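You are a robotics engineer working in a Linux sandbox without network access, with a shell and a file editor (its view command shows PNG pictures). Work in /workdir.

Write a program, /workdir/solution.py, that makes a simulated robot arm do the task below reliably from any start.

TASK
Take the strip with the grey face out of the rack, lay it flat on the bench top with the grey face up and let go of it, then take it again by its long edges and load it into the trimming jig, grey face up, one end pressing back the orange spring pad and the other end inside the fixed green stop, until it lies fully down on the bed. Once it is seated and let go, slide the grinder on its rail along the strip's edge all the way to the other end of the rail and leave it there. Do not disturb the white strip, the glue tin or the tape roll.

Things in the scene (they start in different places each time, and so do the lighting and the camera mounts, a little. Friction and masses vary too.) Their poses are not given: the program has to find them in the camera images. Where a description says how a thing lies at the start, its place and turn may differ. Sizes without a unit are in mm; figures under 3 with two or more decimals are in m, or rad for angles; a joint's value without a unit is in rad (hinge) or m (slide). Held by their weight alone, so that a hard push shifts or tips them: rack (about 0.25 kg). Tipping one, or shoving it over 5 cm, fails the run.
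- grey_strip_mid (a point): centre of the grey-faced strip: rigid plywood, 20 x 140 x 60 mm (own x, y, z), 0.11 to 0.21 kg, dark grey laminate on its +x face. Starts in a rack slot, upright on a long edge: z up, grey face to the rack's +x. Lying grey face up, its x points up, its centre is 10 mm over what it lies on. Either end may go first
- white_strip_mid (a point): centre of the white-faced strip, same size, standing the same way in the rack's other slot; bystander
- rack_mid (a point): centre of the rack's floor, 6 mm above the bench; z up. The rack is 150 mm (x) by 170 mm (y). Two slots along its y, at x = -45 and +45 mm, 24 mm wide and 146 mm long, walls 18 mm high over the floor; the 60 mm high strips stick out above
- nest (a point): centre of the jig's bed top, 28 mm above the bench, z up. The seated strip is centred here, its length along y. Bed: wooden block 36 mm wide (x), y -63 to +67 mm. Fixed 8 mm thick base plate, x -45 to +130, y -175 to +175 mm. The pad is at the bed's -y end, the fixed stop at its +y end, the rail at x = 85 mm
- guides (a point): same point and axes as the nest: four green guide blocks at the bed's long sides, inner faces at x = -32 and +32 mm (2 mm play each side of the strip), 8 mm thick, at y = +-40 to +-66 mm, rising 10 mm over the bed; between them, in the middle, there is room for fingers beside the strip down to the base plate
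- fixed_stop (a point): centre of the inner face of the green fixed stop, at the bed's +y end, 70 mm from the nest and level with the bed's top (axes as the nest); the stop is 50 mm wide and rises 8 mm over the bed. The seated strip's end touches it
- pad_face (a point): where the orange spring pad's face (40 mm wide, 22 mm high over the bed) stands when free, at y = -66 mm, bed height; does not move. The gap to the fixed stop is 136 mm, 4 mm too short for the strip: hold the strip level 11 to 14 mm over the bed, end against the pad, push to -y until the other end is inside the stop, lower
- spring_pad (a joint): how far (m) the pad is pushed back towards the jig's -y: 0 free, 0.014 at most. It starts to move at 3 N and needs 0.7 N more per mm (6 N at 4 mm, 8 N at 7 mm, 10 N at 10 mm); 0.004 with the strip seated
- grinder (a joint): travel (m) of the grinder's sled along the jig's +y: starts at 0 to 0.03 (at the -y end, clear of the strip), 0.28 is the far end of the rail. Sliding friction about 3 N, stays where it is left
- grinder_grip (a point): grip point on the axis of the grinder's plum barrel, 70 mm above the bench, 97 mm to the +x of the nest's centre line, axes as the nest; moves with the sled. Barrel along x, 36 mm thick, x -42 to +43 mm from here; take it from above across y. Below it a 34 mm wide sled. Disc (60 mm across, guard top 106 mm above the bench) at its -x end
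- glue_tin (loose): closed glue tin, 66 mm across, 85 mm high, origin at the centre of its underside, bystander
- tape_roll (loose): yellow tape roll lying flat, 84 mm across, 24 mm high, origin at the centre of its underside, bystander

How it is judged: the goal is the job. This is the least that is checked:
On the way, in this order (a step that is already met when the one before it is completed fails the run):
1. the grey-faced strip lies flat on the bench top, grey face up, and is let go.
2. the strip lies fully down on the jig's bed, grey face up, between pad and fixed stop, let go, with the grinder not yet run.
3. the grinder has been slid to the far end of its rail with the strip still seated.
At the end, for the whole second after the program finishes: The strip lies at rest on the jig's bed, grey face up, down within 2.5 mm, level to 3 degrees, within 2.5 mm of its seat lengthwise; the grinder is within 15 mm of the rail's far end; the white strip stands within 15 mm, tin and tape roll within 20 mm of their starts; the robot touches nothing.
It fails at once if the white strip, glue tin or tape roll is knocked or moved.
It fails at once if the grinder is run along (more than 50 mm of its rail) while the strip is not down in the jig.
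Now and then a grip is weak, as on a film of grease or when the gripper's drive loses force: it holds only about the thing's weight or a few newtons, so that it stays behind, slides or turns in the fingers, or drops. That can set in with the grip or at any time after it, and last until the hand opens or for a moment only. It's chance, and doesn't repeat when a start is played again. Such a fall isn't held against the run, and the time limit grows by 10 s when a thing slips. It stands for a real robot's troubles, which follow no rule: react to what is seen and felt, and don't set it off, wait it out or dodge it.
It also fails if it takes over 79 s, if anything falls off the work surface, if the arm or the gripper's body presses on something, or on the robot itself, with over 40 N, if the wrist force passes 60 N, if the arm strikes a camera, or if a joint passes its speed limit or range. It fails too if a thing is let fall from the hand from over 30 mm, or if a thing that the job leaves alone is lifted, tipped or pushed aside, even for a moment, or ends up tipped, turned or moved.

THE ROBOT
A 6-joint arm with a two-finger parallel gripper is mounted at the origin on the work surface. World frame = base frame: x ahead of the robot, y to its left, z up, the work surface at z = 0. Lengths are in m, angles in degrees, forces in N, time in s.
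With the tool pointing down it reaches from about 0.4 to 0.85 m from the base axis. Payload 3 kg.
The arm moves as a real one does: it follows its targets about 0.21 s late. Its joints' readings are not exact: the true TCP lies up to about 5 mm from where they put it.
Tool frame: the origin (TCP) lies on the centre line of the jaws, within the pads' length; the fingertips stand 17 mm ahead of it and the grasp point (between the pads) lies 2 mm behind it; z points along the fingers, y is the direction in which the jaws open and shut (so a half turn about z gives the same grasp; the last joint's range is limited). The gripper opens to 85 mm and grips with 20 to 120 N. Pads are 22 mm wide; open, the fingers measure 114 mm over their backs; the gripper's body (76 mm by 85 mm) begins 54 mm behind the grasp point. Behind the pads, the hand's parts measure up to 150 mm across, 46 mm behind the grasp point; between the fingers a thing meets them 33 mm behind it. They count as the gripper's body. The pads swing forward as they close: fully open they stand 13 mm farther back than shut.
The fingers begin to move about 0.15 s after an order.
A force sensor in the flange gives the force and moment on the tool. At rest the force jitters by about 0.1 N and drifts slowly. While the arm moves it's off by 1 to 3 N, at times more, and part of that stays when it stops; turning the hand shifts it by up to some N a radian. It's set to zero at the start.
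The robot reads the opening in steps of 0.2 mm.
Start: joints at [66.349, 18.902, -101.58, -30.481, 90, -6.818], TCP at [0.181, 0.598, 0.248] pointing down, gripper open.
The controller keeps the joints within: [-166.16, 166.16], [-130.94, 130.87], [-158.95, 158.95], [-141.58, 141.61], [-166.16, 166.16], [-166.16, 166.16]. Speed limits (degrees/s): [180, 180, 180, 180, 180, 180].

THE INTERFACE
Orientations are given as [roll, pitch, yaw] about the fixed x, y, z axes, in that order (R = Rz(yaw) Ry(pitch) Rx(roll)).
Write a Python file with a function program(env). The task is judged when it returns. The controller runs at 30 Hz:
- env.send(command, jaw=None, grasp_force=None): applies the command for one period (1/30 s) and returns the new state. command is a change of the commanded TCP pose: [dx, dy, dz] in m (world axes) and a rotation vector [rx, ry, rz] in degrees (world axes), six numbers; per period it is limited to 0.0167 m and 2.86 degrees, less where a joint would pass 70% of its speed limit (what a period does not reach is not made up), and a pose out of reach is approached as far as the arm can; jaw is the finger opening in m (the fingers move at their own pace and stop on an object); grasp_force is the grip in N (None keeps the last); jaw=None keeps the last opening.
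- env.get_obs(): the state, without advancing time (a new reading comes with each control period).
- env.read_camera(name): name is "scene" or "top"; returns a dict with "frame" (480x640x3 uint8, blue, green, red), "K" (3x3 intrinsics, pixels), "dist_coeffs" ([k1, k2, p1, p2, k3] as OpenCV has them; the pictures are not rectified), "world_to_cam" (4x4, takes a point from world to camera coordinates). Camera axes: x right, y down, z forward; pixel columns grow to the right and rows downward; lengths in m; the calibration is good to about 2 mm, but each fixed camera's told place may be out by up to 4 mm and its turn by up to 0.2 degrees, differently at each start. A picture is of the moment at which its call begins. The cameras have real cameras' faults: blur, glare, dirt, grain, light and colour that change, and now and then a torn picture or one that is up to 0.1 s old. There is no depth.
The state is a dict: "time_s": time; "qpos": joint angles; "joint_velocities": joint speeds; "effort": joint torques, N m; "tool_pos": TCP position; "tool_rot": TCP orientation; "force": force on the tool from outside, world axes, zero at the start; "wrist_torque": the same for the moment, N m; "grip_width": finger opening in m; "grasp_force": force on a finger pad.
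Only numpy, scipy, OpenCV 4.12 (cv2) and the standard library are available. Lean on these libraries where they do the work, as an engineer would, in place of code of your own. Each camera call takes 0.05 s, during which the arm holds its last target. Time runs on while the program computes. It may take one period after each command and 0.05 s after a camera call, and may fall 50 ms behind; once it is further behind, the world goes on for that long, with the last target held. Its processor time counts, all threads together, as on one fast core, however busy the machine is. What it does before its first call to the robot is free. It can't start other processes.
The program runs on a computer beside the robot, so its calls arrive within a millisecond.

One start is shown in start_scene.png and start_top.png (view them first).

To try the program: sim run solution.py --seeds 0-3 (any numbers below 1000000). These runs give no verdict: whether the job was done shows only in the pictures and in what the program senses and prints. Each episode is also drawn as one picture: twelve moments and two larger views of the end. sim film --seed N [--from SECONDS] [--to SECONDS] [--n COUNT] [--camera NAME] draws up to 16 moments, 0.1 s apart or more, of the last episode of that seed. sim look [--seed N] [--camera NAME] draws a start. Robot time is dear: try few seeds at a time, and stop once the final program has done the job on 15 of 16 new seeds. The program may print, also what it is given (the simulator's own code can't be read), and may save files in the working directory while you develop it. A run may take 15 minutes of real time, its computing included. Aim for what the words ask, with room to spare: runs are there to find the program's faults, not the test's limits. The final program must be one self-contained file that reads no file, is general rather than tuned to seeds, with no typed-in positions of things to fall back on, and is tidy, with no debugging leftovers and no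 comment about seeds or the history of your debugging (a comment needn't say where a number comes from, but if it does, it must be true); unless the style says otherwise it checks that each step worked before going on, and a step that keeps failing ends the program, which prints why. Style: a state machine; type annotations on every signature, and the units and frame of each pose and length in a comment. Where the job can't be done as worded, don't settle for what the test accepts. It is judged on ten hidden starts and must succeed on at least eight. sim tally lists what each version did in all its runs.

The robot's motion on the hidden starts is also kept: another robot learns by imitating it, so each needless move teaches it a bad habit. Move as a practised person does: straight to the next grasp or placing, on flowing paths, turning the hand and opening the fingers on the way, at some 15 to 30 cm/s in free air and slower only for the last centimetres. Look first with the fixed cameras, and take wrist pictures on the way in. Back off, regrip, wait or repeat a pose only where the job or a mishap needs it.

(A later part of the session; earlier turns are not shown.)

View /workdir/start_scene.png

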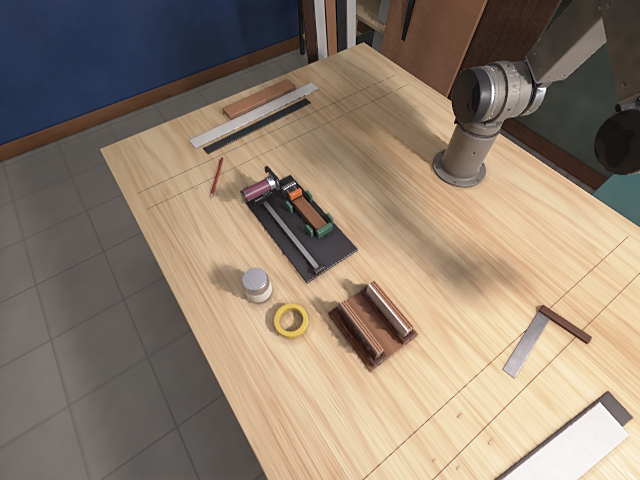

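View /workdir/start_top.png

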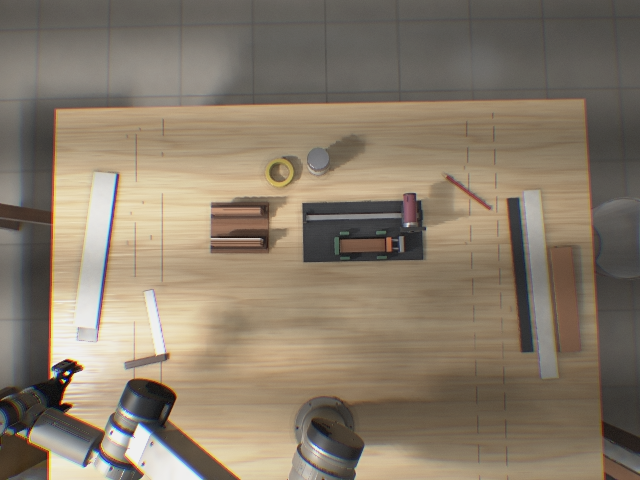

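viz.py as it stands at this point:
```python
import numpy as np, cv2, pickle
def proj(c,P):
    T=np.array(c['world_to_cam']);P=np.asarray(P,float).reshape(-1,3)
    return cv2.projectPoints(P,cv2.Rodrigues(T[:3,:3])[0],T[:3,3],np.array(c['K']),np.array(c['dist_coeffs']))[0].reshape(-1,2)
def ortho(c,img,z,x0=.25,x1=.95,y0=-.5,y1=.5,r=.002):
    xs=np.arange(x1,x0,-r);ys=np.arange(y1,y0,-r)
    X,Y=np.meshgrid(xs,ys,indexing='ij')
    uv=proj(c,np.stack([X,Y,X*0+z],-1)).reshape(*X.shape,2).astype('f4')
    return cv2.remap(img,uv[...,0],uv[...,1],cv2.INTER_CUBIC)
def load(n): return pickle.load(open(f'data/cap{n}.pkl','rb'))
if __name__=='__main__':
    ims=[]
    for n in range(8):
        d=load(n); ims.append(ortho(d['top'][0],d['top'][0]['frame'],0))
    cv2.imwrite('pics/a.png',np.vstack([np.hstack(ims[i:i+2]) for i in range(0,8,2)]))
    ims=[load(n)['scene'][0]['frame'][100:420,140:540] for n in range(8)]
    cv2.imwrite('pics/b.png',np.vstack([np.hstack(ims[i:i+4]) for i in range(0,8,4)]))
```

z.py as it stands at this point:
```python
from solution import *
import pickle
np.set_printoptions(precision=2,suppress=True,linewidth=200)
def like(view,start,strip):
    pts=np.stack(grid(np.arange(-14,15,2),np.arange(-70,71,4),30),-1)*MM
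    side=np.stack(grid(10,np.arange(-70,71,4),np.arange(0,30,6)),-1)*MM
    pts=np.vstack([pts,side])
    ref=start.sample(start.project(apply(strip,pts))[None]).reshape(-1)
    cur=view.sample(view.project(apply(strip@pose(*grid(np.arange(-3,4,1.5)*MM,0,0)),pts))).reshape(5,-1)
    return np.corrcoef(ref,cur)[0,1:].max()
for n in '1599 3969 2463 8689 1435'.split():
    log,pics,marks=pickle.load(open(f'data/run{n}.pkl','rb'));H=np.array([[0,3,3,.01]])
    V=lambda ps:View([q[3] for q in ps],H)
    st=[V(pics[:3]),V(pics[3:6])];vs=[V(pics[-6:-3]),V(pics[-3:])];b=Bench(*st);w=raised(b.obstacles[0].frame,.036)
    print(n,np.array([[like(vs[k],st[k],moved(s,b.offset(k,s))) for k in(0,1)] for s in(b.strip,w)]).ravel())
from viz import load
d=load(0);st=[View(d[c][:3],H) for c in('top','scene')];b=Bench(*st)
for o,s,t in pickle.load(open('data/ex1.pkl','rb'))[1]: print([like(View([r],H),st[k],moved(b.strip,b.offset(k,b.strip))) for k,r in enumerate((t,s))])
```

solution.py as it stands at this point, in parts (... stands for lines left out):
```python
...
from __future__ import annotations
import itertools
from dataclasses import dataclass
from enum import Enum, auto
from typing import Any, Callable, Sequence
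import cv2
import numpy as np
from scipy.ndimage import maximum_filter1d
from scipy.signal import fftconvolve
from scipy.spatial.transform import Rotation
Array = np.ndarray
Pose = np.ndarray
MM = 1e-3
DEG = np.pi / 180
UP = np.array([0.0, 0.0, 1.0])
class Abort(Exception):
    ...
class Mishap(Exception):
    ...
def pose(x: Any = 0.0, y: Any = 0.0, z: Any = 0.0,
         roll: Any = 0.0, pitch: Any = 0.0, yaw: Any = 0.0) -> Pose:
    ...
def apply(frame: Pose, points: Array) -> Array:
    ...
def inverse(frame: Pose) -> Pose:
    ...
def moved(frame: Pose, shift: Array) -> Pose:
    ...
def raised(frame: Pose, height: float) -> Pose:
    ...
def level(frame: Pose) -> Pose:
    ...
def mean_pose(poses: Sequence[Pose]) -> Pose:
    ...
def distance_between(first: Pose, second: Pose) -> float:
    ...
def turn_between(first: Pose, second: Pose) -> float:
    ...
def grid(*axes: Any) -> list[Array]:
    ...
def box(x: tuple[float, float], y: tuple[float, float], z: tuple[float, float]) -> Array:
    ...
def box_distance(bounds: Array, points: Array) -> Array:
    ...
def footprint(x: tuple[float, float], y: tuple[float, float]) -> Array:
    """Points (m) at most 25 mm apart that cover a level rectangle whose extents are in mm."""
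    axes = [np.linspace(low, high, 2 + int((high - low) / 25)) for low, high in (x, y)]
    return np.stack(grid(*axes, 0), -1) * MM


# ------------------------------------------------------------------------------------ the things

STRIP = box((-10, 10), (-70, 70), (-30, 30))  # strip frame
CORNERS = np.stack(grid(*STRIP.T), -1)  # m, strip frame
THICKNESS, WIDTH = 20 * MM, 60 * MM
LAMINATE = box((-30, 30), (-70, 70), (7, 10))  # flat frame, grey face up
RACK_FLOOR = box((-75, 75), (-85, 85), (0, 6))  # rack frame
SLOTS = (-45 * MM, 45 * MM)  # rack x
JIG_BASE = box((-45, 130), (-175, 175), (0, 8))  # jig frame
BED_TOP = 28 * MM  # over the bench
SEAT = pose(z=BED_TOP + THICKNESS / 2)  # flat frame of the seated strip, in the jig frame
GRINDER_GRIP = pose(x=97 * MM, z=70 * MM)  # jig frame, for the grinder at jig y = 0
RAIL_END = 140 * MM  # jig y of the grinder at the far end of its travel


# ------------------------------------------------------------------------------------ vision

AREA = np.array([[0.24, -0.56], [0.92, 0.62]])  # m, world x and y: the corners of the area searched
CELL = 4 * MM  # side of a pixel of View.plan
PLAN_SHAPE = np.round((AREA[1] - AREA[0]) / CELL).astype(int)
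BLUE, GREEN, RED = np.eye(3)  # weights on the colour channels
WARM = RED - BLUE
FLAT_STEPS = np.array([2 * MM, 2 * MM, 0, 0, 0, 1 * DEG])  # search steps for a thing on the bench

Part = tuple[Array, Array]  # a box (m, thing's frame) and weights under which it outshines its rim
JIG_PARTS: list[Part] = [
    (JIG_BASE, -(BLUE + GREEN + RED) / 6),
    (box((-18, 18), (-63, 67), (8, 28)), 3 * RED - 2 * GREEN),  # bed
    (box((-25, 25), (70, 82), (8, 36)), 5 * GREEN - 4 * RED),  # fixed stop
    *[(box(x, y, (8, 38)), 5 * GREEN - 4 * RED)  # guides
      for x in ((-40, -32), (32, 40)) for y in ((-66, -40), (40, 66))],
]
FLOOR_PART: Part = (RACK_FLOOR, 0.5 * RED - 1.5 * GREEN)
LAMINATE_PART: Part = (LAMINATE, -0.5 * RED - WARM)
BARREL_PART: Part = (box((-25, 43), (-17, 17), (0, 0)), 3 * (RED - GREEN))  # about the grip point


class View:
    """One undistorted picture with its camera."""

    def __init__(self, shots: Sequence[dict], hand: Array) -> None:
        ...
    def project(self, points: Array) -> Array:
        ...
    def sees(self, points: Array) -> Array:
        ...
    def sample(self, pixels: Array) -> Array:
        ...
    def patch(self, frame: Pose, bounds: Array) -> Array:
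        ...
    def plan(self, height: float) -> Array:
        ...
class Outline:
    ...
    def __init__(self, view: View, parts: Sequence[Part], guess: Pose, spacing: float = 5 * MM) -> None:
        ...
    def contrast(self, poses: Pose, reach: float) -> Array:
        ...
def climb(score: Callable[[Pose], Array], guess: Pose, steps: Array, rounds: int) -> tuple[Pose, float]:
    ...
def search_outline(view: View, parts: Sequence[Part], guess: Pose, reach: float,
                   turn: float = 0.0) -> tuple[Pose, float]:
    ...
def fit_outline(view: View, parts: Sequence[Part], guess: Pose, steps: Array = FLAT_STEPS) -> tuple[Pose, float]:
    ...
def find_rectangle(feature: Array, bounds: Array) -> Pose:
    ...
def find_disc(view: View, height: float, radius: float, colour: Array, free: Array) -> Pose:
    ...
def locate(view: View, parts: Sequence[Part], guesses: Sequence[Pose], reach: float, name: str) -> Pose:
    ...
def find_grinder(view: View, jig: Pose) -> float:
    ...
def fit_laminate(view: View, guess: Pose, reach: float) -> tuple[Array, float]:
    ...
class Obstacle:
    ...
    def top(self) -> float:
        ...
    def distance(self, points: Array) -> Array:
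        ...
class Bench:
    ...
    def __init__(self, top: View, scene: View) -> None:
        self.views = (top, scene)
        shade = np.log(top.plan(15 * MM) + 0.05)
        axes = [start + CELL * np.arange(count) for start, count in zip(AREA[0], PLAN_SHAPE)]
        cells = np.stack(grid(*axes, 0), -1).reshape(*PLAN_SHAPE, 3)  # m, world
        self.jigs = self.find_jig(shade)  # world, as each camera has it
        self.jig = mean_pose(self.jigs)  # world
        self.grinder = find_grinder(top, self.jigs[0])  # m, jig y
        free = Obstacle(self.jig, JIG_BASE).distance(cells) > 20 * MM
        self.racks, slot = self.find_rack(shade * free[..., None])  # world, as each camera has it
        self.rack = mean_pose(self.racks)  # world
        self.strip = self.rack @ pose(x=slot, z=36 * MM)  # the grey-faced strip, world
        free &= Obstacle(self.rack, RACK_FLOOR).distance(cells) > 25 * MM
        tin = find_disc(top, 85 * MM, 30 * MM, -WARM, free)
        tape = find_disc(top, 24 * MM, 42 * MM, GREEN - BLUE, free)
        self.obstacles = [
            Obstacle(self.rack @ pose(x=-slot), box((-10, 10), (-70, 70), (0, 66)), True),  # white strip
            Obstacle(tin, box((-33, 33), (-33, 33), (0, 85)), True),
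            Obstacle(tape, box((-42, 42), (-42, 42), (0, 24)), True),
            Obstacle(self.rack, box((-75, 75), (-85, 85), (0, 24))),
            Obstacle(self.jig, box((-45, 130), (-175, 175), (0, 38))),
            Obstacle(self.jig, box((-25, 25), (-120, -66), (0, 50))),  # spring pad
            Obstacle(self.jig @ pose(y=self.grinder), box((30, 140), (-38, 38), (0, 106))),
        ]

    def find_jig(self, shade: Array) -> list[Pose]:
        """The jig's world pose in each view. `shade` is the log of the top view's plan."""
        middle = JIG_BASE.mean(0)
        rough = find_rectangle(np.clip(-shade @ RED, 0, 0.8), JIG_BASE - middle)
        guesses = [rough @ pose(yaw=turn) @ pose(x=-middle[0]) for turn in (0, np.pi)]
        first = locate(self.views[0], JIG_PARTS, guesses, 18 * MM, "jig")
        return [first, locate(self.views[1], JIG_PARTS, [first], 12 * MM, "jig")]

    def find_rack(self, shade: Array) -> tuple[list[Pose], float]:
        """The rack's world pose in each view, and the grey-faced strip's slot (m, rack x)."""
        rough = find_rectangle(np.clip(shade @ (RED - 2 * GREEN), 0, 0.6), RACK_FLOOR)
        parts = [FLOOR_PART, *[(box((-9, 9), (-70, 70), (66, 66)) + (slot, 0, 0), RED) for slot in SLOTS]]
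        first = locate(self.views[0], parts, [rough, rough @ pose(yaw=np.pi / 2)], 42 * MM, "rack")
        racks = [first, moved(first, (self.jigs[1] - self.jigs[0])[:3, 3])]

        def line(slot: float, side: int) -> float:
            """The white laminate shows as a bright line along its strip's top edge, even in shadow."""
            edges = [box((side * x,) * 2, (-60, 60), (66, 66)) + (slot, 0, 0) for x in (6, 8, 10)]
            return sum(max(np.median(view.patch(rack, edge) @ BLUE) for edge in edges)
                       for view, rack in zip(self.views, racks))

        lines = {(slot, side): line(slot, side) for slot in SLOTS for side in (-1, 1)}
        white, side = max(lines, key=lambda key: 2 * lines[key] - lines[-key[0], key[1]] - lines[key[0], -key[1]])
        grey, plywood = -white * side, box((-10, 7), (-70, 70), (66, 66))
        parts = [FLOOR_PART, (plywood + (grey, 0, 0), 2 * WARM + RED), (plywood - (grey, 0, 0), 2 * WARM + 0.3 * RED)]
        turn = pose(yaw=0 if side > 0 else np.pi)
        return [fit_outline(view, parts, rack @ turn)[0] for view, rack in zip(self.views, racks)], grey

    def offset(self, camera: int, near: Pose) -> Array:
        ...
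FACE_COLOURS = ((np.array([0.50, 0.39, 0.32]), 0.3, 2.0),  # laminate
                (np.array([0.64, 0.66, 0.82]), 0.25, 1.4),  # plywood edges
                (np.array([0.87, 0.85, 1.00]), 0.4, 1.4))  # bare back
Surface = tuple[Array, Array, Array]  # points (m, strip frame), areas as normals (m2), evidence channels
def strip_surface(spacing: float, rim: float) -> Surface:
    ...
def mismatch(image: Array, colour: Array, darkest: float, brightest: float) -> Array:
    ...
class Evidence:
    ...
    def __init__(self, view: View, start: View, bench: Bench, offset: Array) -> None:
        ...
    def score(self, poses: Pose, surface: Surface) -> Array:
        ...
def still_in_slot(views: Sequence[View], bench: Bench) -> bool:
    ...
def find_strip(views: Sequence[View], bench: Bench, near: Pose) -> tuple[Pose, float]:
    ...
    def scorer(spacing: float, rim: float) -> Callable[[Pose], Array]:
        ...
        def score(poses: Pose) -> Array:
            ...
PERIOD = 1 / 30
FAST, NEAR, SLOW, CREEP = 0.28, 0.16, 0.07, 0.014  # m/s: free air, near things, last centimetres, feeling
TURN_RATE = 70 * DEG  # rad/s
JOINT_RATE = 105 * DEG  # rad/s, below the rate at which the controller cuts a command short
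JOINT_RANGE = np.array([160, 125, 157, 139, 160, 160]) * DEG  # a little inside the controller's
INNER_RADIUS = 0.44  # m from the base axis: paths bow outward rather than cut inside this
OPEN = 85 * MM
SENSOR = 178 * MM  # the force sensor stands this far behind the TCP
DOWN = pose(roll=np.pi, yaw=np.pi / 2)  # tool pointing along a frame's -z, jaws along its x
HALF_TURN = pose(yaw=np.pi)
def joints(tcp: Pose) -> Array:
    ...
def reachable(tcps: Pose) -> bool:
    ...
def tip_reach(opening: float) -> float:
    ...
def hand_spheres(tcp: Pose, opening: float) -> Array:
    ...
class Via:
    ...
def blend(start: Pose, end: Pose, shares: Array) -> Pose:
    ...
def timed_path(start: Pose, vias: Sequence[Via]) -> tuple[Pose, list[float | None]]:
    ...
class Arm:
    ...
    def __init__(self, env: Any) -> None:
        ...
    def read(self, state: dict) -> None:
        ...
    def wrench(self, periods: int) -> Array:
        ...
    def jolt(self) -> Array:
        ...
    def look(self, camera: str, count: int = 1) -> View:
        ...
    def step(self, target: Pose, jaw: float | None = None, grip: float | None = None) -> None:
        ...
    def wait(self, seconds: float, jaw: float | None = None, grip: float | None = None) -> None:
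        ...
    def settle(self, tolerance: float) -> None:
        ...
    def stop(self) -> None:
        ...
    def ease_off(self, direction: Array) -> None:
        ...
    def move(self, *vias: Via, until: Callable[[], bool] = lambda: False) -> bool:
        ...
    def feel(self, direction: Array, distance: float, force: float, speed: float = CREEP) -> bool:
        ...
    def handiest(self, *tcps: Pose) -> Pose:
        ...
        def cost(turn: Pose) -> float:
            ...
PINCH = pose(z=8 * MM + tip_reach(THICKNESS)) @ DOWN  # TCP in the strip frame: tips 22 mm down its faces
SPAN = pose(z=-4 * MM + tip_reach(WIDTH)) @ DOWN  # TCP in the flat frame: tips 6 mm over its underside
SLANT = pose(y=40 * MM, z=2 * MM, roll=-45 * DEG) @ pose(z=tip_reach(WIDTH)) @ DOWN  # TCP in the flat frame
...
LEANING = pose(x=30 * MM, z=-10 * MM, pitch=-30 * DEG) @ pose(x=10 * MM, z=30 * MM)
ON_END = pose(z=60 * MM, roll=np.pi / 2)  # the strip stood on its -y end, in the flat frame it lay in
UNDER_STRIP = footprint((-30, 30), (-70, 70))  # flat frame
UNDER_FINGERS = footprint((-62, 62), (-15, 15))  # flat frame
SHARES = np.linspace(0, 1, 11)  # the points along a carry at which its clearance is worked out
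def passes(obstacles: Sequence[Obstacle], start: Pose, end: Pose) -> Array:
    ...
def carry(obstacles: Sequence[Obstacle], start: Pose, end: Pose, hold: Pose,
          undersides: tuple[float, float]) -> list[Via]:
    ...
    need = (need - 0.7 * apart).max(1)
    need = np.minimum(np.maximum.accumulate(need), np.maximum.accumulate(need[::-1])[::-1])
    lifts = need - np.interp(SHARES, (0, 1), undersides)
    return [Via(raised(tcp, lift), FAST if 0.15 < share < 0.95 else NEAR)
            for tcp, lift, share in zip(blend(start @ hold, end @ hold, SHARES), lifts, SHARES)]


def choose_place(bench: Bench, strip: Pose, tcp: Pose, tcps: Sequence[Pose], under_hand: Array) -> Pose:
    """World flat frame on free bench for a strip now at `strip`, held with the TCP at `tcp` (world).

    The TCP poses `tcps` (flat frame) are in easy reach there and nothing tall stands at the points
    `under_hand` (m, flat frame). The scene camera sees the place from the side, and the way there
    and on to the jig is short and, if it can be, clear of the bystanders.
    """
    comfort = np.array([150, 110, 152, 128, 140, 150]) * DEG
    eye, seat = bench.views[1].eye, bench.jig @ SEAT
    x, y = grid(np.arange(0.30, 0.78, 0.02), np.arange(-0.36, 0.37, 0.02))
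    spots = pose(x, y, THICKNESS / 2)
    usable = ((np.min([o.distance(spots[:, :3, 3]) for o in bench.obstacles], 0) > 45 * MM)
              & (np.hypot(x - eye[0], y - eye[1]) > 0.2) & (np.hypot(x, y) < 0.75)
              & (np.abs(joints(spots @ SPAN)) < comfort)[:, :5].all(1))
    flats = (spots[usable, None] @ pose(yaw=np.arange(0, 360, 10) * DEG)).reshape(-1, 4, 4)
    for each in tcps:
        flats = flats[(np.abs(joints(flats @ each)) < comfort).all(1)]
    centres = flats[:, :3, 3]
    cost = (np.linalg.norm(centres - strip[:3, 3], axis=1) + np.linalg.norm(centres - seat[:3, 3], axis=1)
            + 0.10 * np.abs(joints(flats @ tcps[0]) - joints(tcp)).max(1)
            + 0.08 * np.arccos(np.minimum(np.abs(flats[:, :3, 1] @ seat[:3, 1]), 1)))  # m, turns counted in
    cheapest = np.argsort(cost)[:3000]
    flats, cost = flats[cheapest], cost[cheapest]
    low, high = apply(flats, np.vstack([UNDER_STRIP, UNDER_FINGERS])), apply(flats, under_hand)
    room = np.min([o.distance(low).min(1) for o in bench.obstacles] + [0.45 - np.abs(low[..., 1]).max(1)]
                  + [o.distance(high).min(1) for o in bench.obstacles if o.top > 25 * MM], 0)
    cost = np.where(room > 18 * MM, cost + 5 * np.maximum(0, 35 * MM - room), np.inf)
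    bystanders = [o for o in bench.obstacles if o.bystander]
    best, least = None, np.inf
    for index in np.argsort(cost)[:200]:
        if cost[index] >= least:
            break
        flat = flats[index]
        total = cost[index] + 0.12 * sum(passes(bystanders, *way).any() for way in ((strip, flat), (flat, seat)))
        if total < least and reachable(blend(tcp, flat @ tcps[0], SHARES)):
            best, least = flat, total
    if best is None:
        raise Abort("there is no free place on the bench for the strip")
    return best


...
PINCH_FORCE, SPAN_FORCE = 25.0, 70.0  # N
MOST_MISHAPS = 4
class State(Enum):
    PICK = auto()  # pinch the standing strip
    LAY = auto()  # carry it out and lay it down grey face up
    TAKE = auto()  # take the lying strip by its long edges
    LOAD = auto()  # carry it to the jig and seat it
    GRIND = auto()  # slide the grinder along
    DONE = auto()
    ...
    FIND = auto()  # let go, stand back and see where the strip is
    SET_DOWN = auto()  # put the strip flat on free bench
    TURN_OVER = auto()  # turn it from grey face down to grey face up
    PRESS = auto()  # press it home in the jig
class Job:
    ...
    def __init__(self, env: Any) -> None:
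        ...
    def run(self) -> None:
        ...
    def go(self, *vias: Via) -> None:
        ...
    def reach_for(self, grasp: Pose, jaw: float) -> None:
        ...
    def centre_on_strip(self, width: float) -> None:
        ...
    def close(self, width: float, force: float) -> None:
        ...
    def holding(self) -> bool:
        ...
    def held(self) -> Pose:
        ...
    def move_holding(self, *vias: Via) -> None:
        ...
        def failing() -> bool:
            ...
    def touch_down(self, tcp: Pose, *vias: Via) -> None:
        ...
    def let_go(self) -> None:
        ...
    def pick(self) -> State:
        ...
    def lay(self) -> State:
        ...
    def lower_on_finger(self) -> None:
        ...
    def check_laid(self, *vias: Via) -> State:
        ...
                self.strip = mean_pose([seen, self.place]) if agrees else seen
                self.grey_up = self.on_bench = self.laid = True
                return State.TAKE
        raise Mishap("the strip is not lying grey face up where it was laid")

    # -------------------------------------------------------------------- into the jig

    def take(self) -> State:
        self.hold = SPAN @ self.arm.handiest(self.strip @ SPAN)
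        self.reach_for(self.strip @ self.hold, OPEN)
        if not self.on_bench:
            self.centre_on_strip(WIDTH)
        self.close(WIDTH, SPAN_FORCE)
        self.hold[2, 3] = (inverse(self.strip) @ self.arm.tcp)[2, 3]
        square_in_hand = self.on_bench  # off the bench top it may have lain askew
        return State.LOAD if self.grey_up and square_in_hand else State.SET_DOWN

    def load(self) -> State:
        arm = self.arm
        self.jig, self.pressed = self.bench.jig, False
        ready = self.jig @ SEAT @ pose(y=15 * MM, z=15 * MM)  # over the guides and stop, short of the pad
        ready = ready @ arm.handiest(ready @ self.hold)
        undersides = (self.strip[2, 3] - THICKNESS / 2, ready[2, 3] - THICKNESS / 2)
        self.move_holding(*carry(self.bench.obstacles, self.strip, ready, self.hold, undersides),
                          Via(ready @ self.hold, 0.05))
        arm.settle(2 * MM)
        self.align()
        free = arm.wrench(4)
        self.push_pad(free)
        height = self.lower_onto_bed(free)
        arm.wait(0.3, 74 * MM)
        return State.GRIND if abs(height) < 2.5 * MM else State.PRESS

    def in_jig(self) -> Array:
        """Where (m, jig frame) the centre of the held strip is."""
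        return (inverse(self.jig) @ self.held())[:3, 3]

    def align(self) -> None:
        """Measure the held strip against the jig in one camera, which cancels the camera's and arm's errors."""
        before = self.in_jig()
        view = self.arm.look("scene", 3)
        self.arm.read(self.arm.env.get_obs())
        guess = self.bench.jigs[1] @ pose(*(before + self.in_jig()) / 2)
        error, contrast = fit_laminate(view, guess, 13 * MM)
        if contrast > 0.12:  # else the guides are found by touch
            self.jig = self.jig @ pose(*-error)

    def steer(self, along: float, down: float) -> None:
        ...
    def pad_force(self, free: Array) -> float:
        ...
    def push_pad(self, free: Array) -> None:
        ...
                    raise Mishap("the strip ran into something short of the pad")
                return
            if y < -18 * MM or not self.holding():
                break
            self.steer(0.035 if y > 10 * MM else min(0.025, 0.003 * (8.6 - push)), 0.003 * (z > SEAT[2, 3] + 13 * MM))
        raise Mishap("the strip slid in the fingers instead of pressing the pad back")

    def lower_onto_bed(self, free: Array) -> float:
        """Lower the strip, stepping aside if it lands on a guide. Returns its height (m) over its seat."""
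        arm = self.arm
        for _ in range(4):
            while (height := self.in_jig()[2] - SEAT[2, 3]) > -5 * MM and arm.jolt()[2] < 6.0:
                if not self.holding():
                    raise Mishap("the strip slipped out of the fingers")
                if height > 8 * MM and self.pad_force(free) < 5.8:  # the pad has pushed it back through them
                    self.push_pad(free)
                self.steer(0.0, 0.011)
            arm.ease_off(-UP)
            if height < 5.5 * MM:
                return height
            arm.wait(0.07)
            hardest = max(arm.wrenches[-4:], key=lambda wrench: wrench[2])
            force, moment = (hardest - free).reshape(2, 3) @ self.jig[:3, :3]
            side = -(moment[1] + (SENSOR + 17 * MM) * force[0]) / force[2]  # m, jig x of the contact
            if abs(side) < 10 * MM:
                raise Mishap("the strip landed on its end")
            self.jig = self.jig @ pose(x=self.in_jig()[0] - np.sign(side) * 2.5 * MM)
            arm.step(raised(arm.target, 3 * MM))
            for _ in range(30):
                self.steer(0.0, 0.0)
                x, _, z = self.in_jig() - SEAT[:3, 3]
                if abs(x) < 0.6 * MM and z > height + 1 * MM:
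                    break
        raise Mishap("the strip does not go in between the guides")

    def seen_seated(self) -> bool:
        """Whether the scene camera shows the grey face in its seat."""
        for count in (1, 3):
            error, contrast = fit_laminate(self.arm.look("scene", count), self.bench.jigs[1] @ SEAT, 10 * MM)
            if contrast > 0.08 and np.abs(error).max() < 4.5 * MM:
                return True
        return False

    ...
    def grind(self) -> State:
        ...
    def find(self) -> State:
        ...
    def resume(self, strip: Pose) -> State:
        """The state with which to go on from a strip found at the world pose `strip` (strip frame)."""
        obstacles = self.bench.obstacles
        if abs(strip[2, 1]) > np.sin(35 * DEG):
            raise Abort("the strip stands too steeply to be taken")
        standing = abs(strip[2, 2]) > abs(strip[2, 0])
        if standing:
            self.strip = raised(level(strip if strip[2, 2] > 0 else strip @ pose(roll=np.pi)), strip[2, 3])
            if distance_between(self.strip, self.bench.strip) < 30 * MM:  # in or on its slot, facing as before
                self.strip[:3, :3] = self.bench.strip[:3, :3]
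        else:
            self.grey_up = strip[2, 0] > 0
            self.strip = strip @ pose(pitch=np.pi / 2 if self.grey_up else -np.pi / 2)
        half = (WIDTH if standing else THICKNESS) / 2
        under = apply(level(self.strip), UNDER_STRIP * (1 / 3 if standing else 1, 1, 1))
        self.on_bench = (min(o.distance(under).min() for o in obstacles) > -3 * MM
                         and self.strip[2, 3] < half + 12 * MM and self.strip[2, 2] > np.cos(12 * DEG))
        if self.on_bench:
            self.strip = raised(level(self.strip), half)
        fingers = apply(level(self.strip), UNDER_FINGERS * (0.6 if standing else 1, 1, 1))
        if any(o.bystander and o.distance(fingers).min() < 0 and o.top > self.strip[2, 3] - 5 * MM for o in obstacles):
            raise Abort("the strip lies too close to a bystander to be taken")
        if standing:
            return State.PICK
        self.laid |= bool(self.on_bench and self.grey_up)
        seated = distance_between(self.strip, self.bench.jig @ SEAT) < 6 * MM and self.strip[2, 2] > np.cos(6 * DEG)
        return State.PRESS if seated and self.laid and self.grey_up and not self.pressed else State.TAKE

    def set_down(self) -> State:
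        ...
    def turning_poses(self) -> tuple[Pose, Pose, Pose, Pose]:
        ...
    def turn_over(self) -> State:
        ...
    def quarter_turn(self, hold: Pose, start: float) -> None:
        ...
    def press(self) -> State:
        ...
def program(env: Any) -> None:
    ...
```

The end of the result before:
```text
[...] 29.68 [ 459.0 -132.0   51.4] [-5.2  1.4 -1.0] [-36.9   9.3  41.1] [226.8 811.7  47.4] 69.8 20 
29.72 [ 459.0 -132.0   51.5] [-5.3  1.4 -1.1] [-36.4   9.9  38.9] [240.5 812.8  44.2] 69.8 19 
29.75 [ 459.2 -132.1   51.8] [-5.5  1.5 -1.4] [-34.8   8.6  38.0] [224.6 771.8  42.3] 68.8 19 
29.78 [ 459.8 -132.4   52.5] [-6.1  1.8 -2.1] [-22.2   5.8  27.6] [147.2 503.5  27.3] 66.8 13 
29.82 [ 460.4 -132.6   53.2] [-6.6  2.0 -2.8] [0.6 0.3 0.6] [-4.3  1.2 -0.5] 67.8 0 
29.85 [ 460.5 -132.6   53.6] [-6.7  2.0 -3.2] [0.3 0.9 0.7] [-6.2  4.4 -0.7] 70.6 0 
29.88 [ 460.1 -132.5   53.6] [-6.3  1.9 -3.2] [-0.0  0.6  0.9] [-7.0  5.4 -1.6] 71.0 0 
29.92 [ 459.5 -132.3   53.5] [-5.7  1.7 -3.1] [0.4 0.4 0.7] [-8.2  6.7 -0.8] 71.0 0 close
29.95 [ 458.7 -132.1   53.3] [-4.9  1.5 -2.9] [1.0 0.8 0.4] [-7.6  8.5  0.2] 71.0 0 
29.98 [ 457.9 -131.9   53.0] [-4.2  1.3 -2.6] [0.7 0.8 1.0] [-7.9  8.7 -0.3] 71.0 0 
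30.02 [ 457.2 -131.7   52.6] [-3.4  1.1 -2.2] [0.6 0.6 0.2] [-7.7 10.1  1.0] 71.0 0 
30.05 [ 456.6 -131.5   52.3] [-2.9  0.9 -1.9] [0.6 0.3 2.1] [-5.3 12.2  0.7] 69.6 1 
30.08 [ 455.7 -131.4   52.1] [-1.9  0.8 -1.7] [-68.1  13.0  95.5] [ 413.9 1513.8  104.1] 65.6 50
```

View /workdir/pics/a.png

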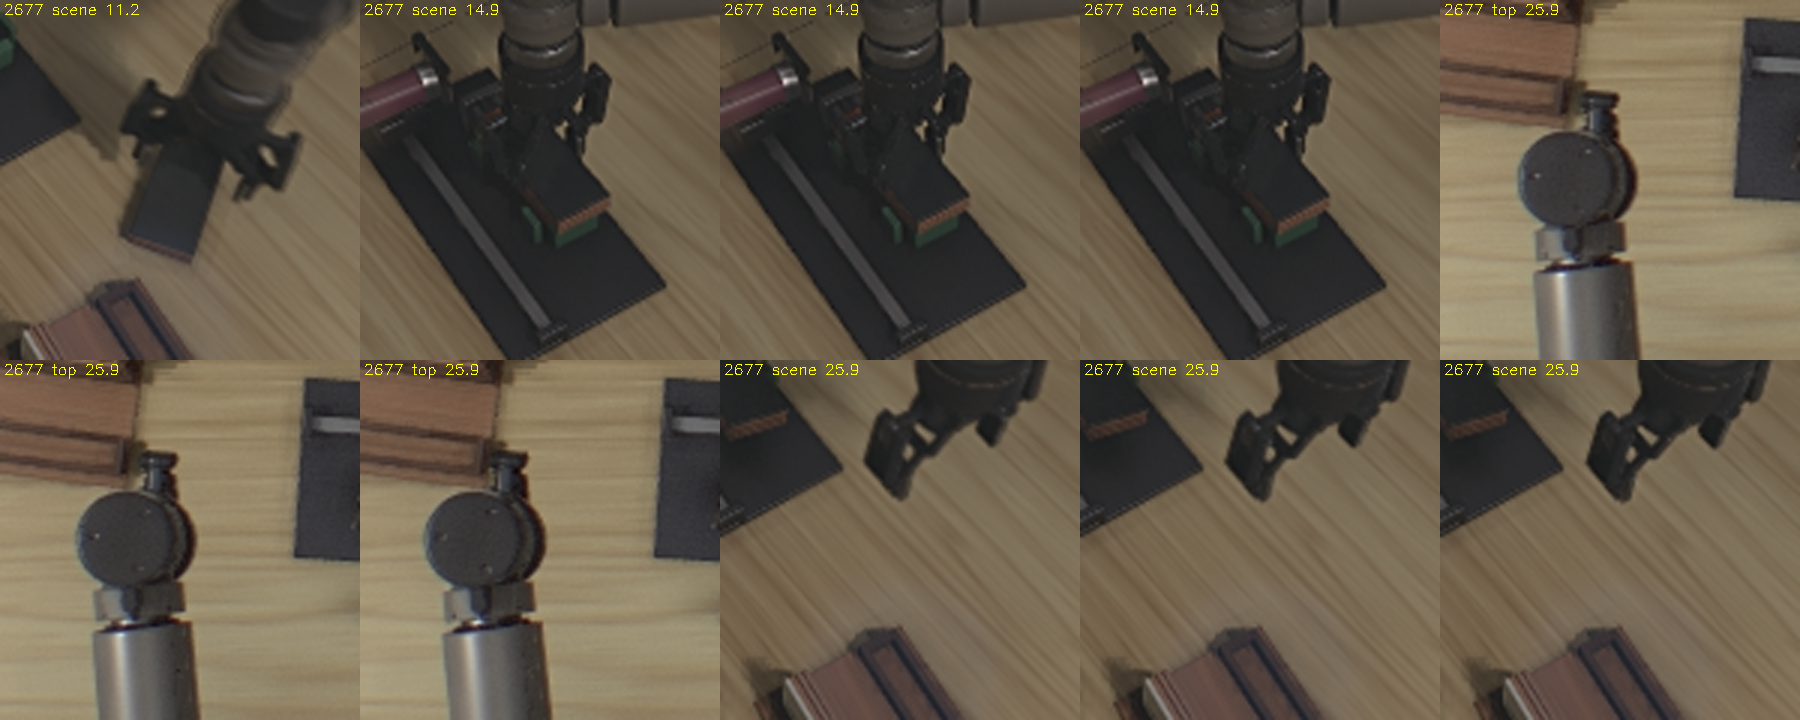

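```bash
cd /workdir && python3 - <<'E'
s=open('solution.py').read()
def rep(a,b):
    global s
    assert s.count(a)==1,a
    s=s.replace(a,b)
def between(a,b,new):
    global s
    i=s.index(a);j=s.index(b,i)
    s=s[:i]+new+s[j:]
rep('''BED_TOP = 28 * MM  # over the bench
''','''BED = box((-18, 18), (-63, 67), (8, 28))  # jig frame
STOP = box((-25, 25), (70, 82), (8, 36))  # jig frame
GUIDES = [box(x, y, (8, 38)) for x in ((-40, -32), (32, 40)) for y in ((-66, -40), (40, 66))]  # jig frame
RAIL = box((77, 93), (-175, 175), (8, 24))  # jig frame
BED_TOP = 28 * MM  # over the bench
''')
rep('''SLOTS = (-45 * MM, 45 * MM)  # rack x
''','''SLOTS = (-45 * MM, 45 * MM)  # rack x
SLOT_WALLS = box((-19, 19), (-80, 80), (6, 24))  # rack frame, for a slot at x = 0
''')
between('''    (box((-18, 18), (-63, 67), (8, 28)), 3''',''']
FLOOR_PART''','''    (BED, 3 * RED - 2 * GREEN),
    *[(block, 5 * GREEN - 4 * RED) for block in (STOP, *GUIDES)],
''')
between('''        self.obstacles = [
''','''    def find_jig''','''        tall = [
            Obstacle(self.rack @ pose(x=-slot), box((-10, 10), (-70, 70), (0, 66)), True),  # white strip
            Obstacle(tin, box((-33, 33), (-33, 33), (0, 85)), True),
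            Obstacle(tape, box((-42, 42), (-42, 42), (0, 24)), True),
            Obstacle(self.jig, box((-25, 25), (-120, -66), (0, 50))),  # spring pad
            Obstacle(self.jig @ pose(y=self.grinder), box((30, 140), (-38, 38), (0, 106))),
        ]
        # Paths keep clear of the rack and jig as wholes; fingers may reach in between their parts.
        self.obstacles = [*tall, Obstacle(self.rack, box((-75, 75), (-85, 85), (0, 24))),
                          Obstacle(self.jig, box((-45, 130), (-175, 175), (0, 38)))]
        self.parts = [*tall, Obstacle(self.rack, RACK_FLOOR),
                      *(Obstacle(self.rack @ pose(x=x), SLOT_WALLS) for x in SLOTS),
                      *(Obstacle(self.jig, part) for part in (JIG_BASE, BED, STOP, RAIL, *GUIDES))]

''')
rep('''def choose_place(''','''def choose_span(bench: Bench, strip: Pose) -> Pose:
    """The TCP pose (flat frame) nearest to SPAN at which the hand has room round a strip at `strip` (world)."""
    fingers = [footprint((-11, 11), y) + (0, 0, tip_reach(opening))
               for y, opening in (((30, 44), WIDTH), ((-44, -30), WIDTH), ((42, 57), OPEN), ((-57, -42), OPEN))]
    hand = np.vstack([*fingers, footprint((-20, 20), (-75, 75)) - 48 * MM * UP,
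                      footprint((-40, 40), (-43, 43)) - 56 * MM * UP])  # its underside, tool frame
    shifts, lifts = grid(np.arange(-40, 41, 5) * MM, np.arange(0, 10, 3) * MM)
    holds = pose(y=shifts, z=lifts) @ SPAN
    points = apply(strip @ holds, hand)
    floor = np.max([o.top * (o.distance(points) < 4 * MM) for o in bench.parts], 0)
    room = (points[..., 2] - floor).min(1)
    best = np.argmin(np.abs(shifts) + 5 * lifts + 30 * np.maximum(0, 4 * MM - room))
    if room[best] < 0:
        raise Abort("there is no room for the fingers round the strip")
    return holds[best]


def choose_place(''')
between('''    def take(self)''','''    def in_jig''','''    def take(self) -> State:
        span = choose_span(self.bench, self.strip)
        self.hold = span @ self.arm.handiest(self.strip @ span)
        self.reach_for(self.strip @ self.hold, OPEN)
        if not self.on_bench:
            self.centre_on_strip(WIDTH)
        self.close(WIDTH, SPAN_FORCE)
        self.hold[2, 3] = (inverse(self.strip) @ self.arm.tcp)[2, 3]
        squarely_held = self.on_bench and distance_between(span, SPAN) < 1 * MM
        return State.LOAD if self.grey_up and squarely_held else State.SET_DOWN

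    def load(self) -> State:
        arm = self.arm
        self.jig, self.pressed = self.bench.jig, False
        ready = SEAT @ pose(y=15 * MM, z=15 * MM)  # jig frame: over the guides and stop, short of the pad
        ready = ready @ arm.handiest(self.jig @ ready @ self.hold)
        undersides = (self.strip[2, 3] - THICKNESS / 2, ready[2, 3] - THICKNESS / 2)
        self.move_holding(*carry(self.bench.obstacles, self.strip, self.jig @ ready, self.hold, undersides),
                          Via(self.jig @ ready @ self.hold, 0.05))
        arm.settle(2 * MM)
        self.align()
        for _ in range(4):
            free = arm.wrench(4)
            self.push_pad(free)
            height = self.lower_onto_bed(free)
            if height < 5.5 * MM:
                arm.wait(0.3, 74 * MM)
                return State.GRIND if abs(height) < 2.5 * MM else State.PRESS
            print("LOAD: the strip came down on a guide or the stop.")
            self.step_aside(free)
            self.move_holding(Via(raised(arm.target, 5 * MM), SLOW), Via(self.jig @ ready @ self.hold, 0.05))
            arm.settle(2 * MM)
        raise Mishap("the strip does not go down onto the bed")

''')
between('''    def lower_onto_bed(''','''    def seen_seated''','''    def lower_onto_bed(self, free: Array) -> float:
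        """Lower the strip until it meets something. Returns its height (m) over its seat."""
        arm = self.arm
        while (height := self.in_jig()[2] - SEAT[2, 3]) > -5 * MM and arm.jolt()[2] < 6.0:
            if not self.holding():
                raise Mishap("the strip slipped out of the fingers")
            if height > 8 * MM and self.pad_force(free) < 5.8:  # the pad has pushed it back through them
                self.push_pad(free)
            self.steer(0.0, 0.011)
        arm.ease_off(-UP)
        return height

    def step_aside(self, free: Array) -> None:
        """If the wrench above `free` (N, N m; world) shows a guide under the strip, shift the centre line off it."""
        self.arm.wait(0.07)
        hardest = max(self.arm.wrenches[-4:], key=lambda wrench: wrench[2])
        force, moment = (hardest - free).reshape(2, 3) @ self.jig[:3, :3]
        side = -(moment[1] + (SENSOR + 17 * MM) * force[0]) / force[2]  # m, jig x of the contact
        if abs(side) > 10 * MM:
            self.jig = self.jig @ pose(x=self.in_jig()[0] - np.sign(side) * 3 * MM)

''')
between('''        fingers = apply(level(self.strip), UNDER_FINGERS * (0.6''','''        self.laid |=''','''        if standing:
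            fingers = apply(level(self.strip), UNDER_FINGERS * (0.6, 1, 1))
            if any(o.bystander and o.top > 30 * MM and o.distance(fingers).min() < 0 for o in obstacles):
                raise Abort("the strip stands too close to a bystander to be taken")
            return State.PICK
''')
open('solution.py','w').write(s)
E
cat > t1.py <<'E'
import pickle,numpy as np,time
from solution import *
np.set_printoptions(precision=1,suppress=True)
for n,st in(('2677',[459.7,-131.3,43.1,5.,-3.7,-13.2]),('8566',[554.7,-46.,31.,-16.,0.3,-1.1]),('8987',[470.7,-185.9,40.9,0.5,-1.1,6.7]),('4756',[598.5,187.9,10,0,0,12.6])):
    log,pics,marks=pickle.load(open(f'data/run{n}.pkl','rb'))
    o=pics[0][2];h=hand_spheres(pose(*o['tool_pos'],*np.radians(o['tool_rot'])),.085)
    b=Bench(View([p[3] for p in pics[:3]],h),View([p[3] for p in pics[3:6]],h))
    s=pose(*np.array(st[:3])/1e3,*np.radians(st[3:]));t=time.time()
    print(n,(inverse(b.jig)@s)[:3,3]*1e3,(choose_span(b,s)-SPAN)[:3,3]*1e3,time.time()-t)
E
python3 t1.py; python3 - <<'E'
import pickle,cv2,numpy as np,sys
sys.path.insert(0,'/workdir')
from viz import proj
log,pics,marks=pickle.load(open('/workdir/data/run2677.pkl','rb'))
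ims=[]
for p in (pics[-4],pics[-1]):
    u=proj(p[3],np.array([.46,-.15,.03]))[0].astype(int);ims.append(cv2.resize(cv2.convertScaleAbs(p[3]['frame'][u[1]-70:u[1]+70,u[0]-70:u[0]+70],alpha=1.6),None,fx=4,fy=4,interpolation=cv2.INTER_CUBIC))
cv2.imwrite('/workdir/pics/a.png',np.hstack(ims))
E
```

View /workdir/pics/a.png

```text
2677 [ 5.2 43.2 43.1] [  0. -30.   0.] 0.004412651062011719
8566 [  4.6 142.2  31. ] [0. 0. 0.] 0.006636381149291992
8987 [ 0.3  7.8 40.9] [0. 0. 0.] 0.003912687301635742
4756 [103.9 302.1  10. ] [0. 0. 0.] 0.003939628601074219
```

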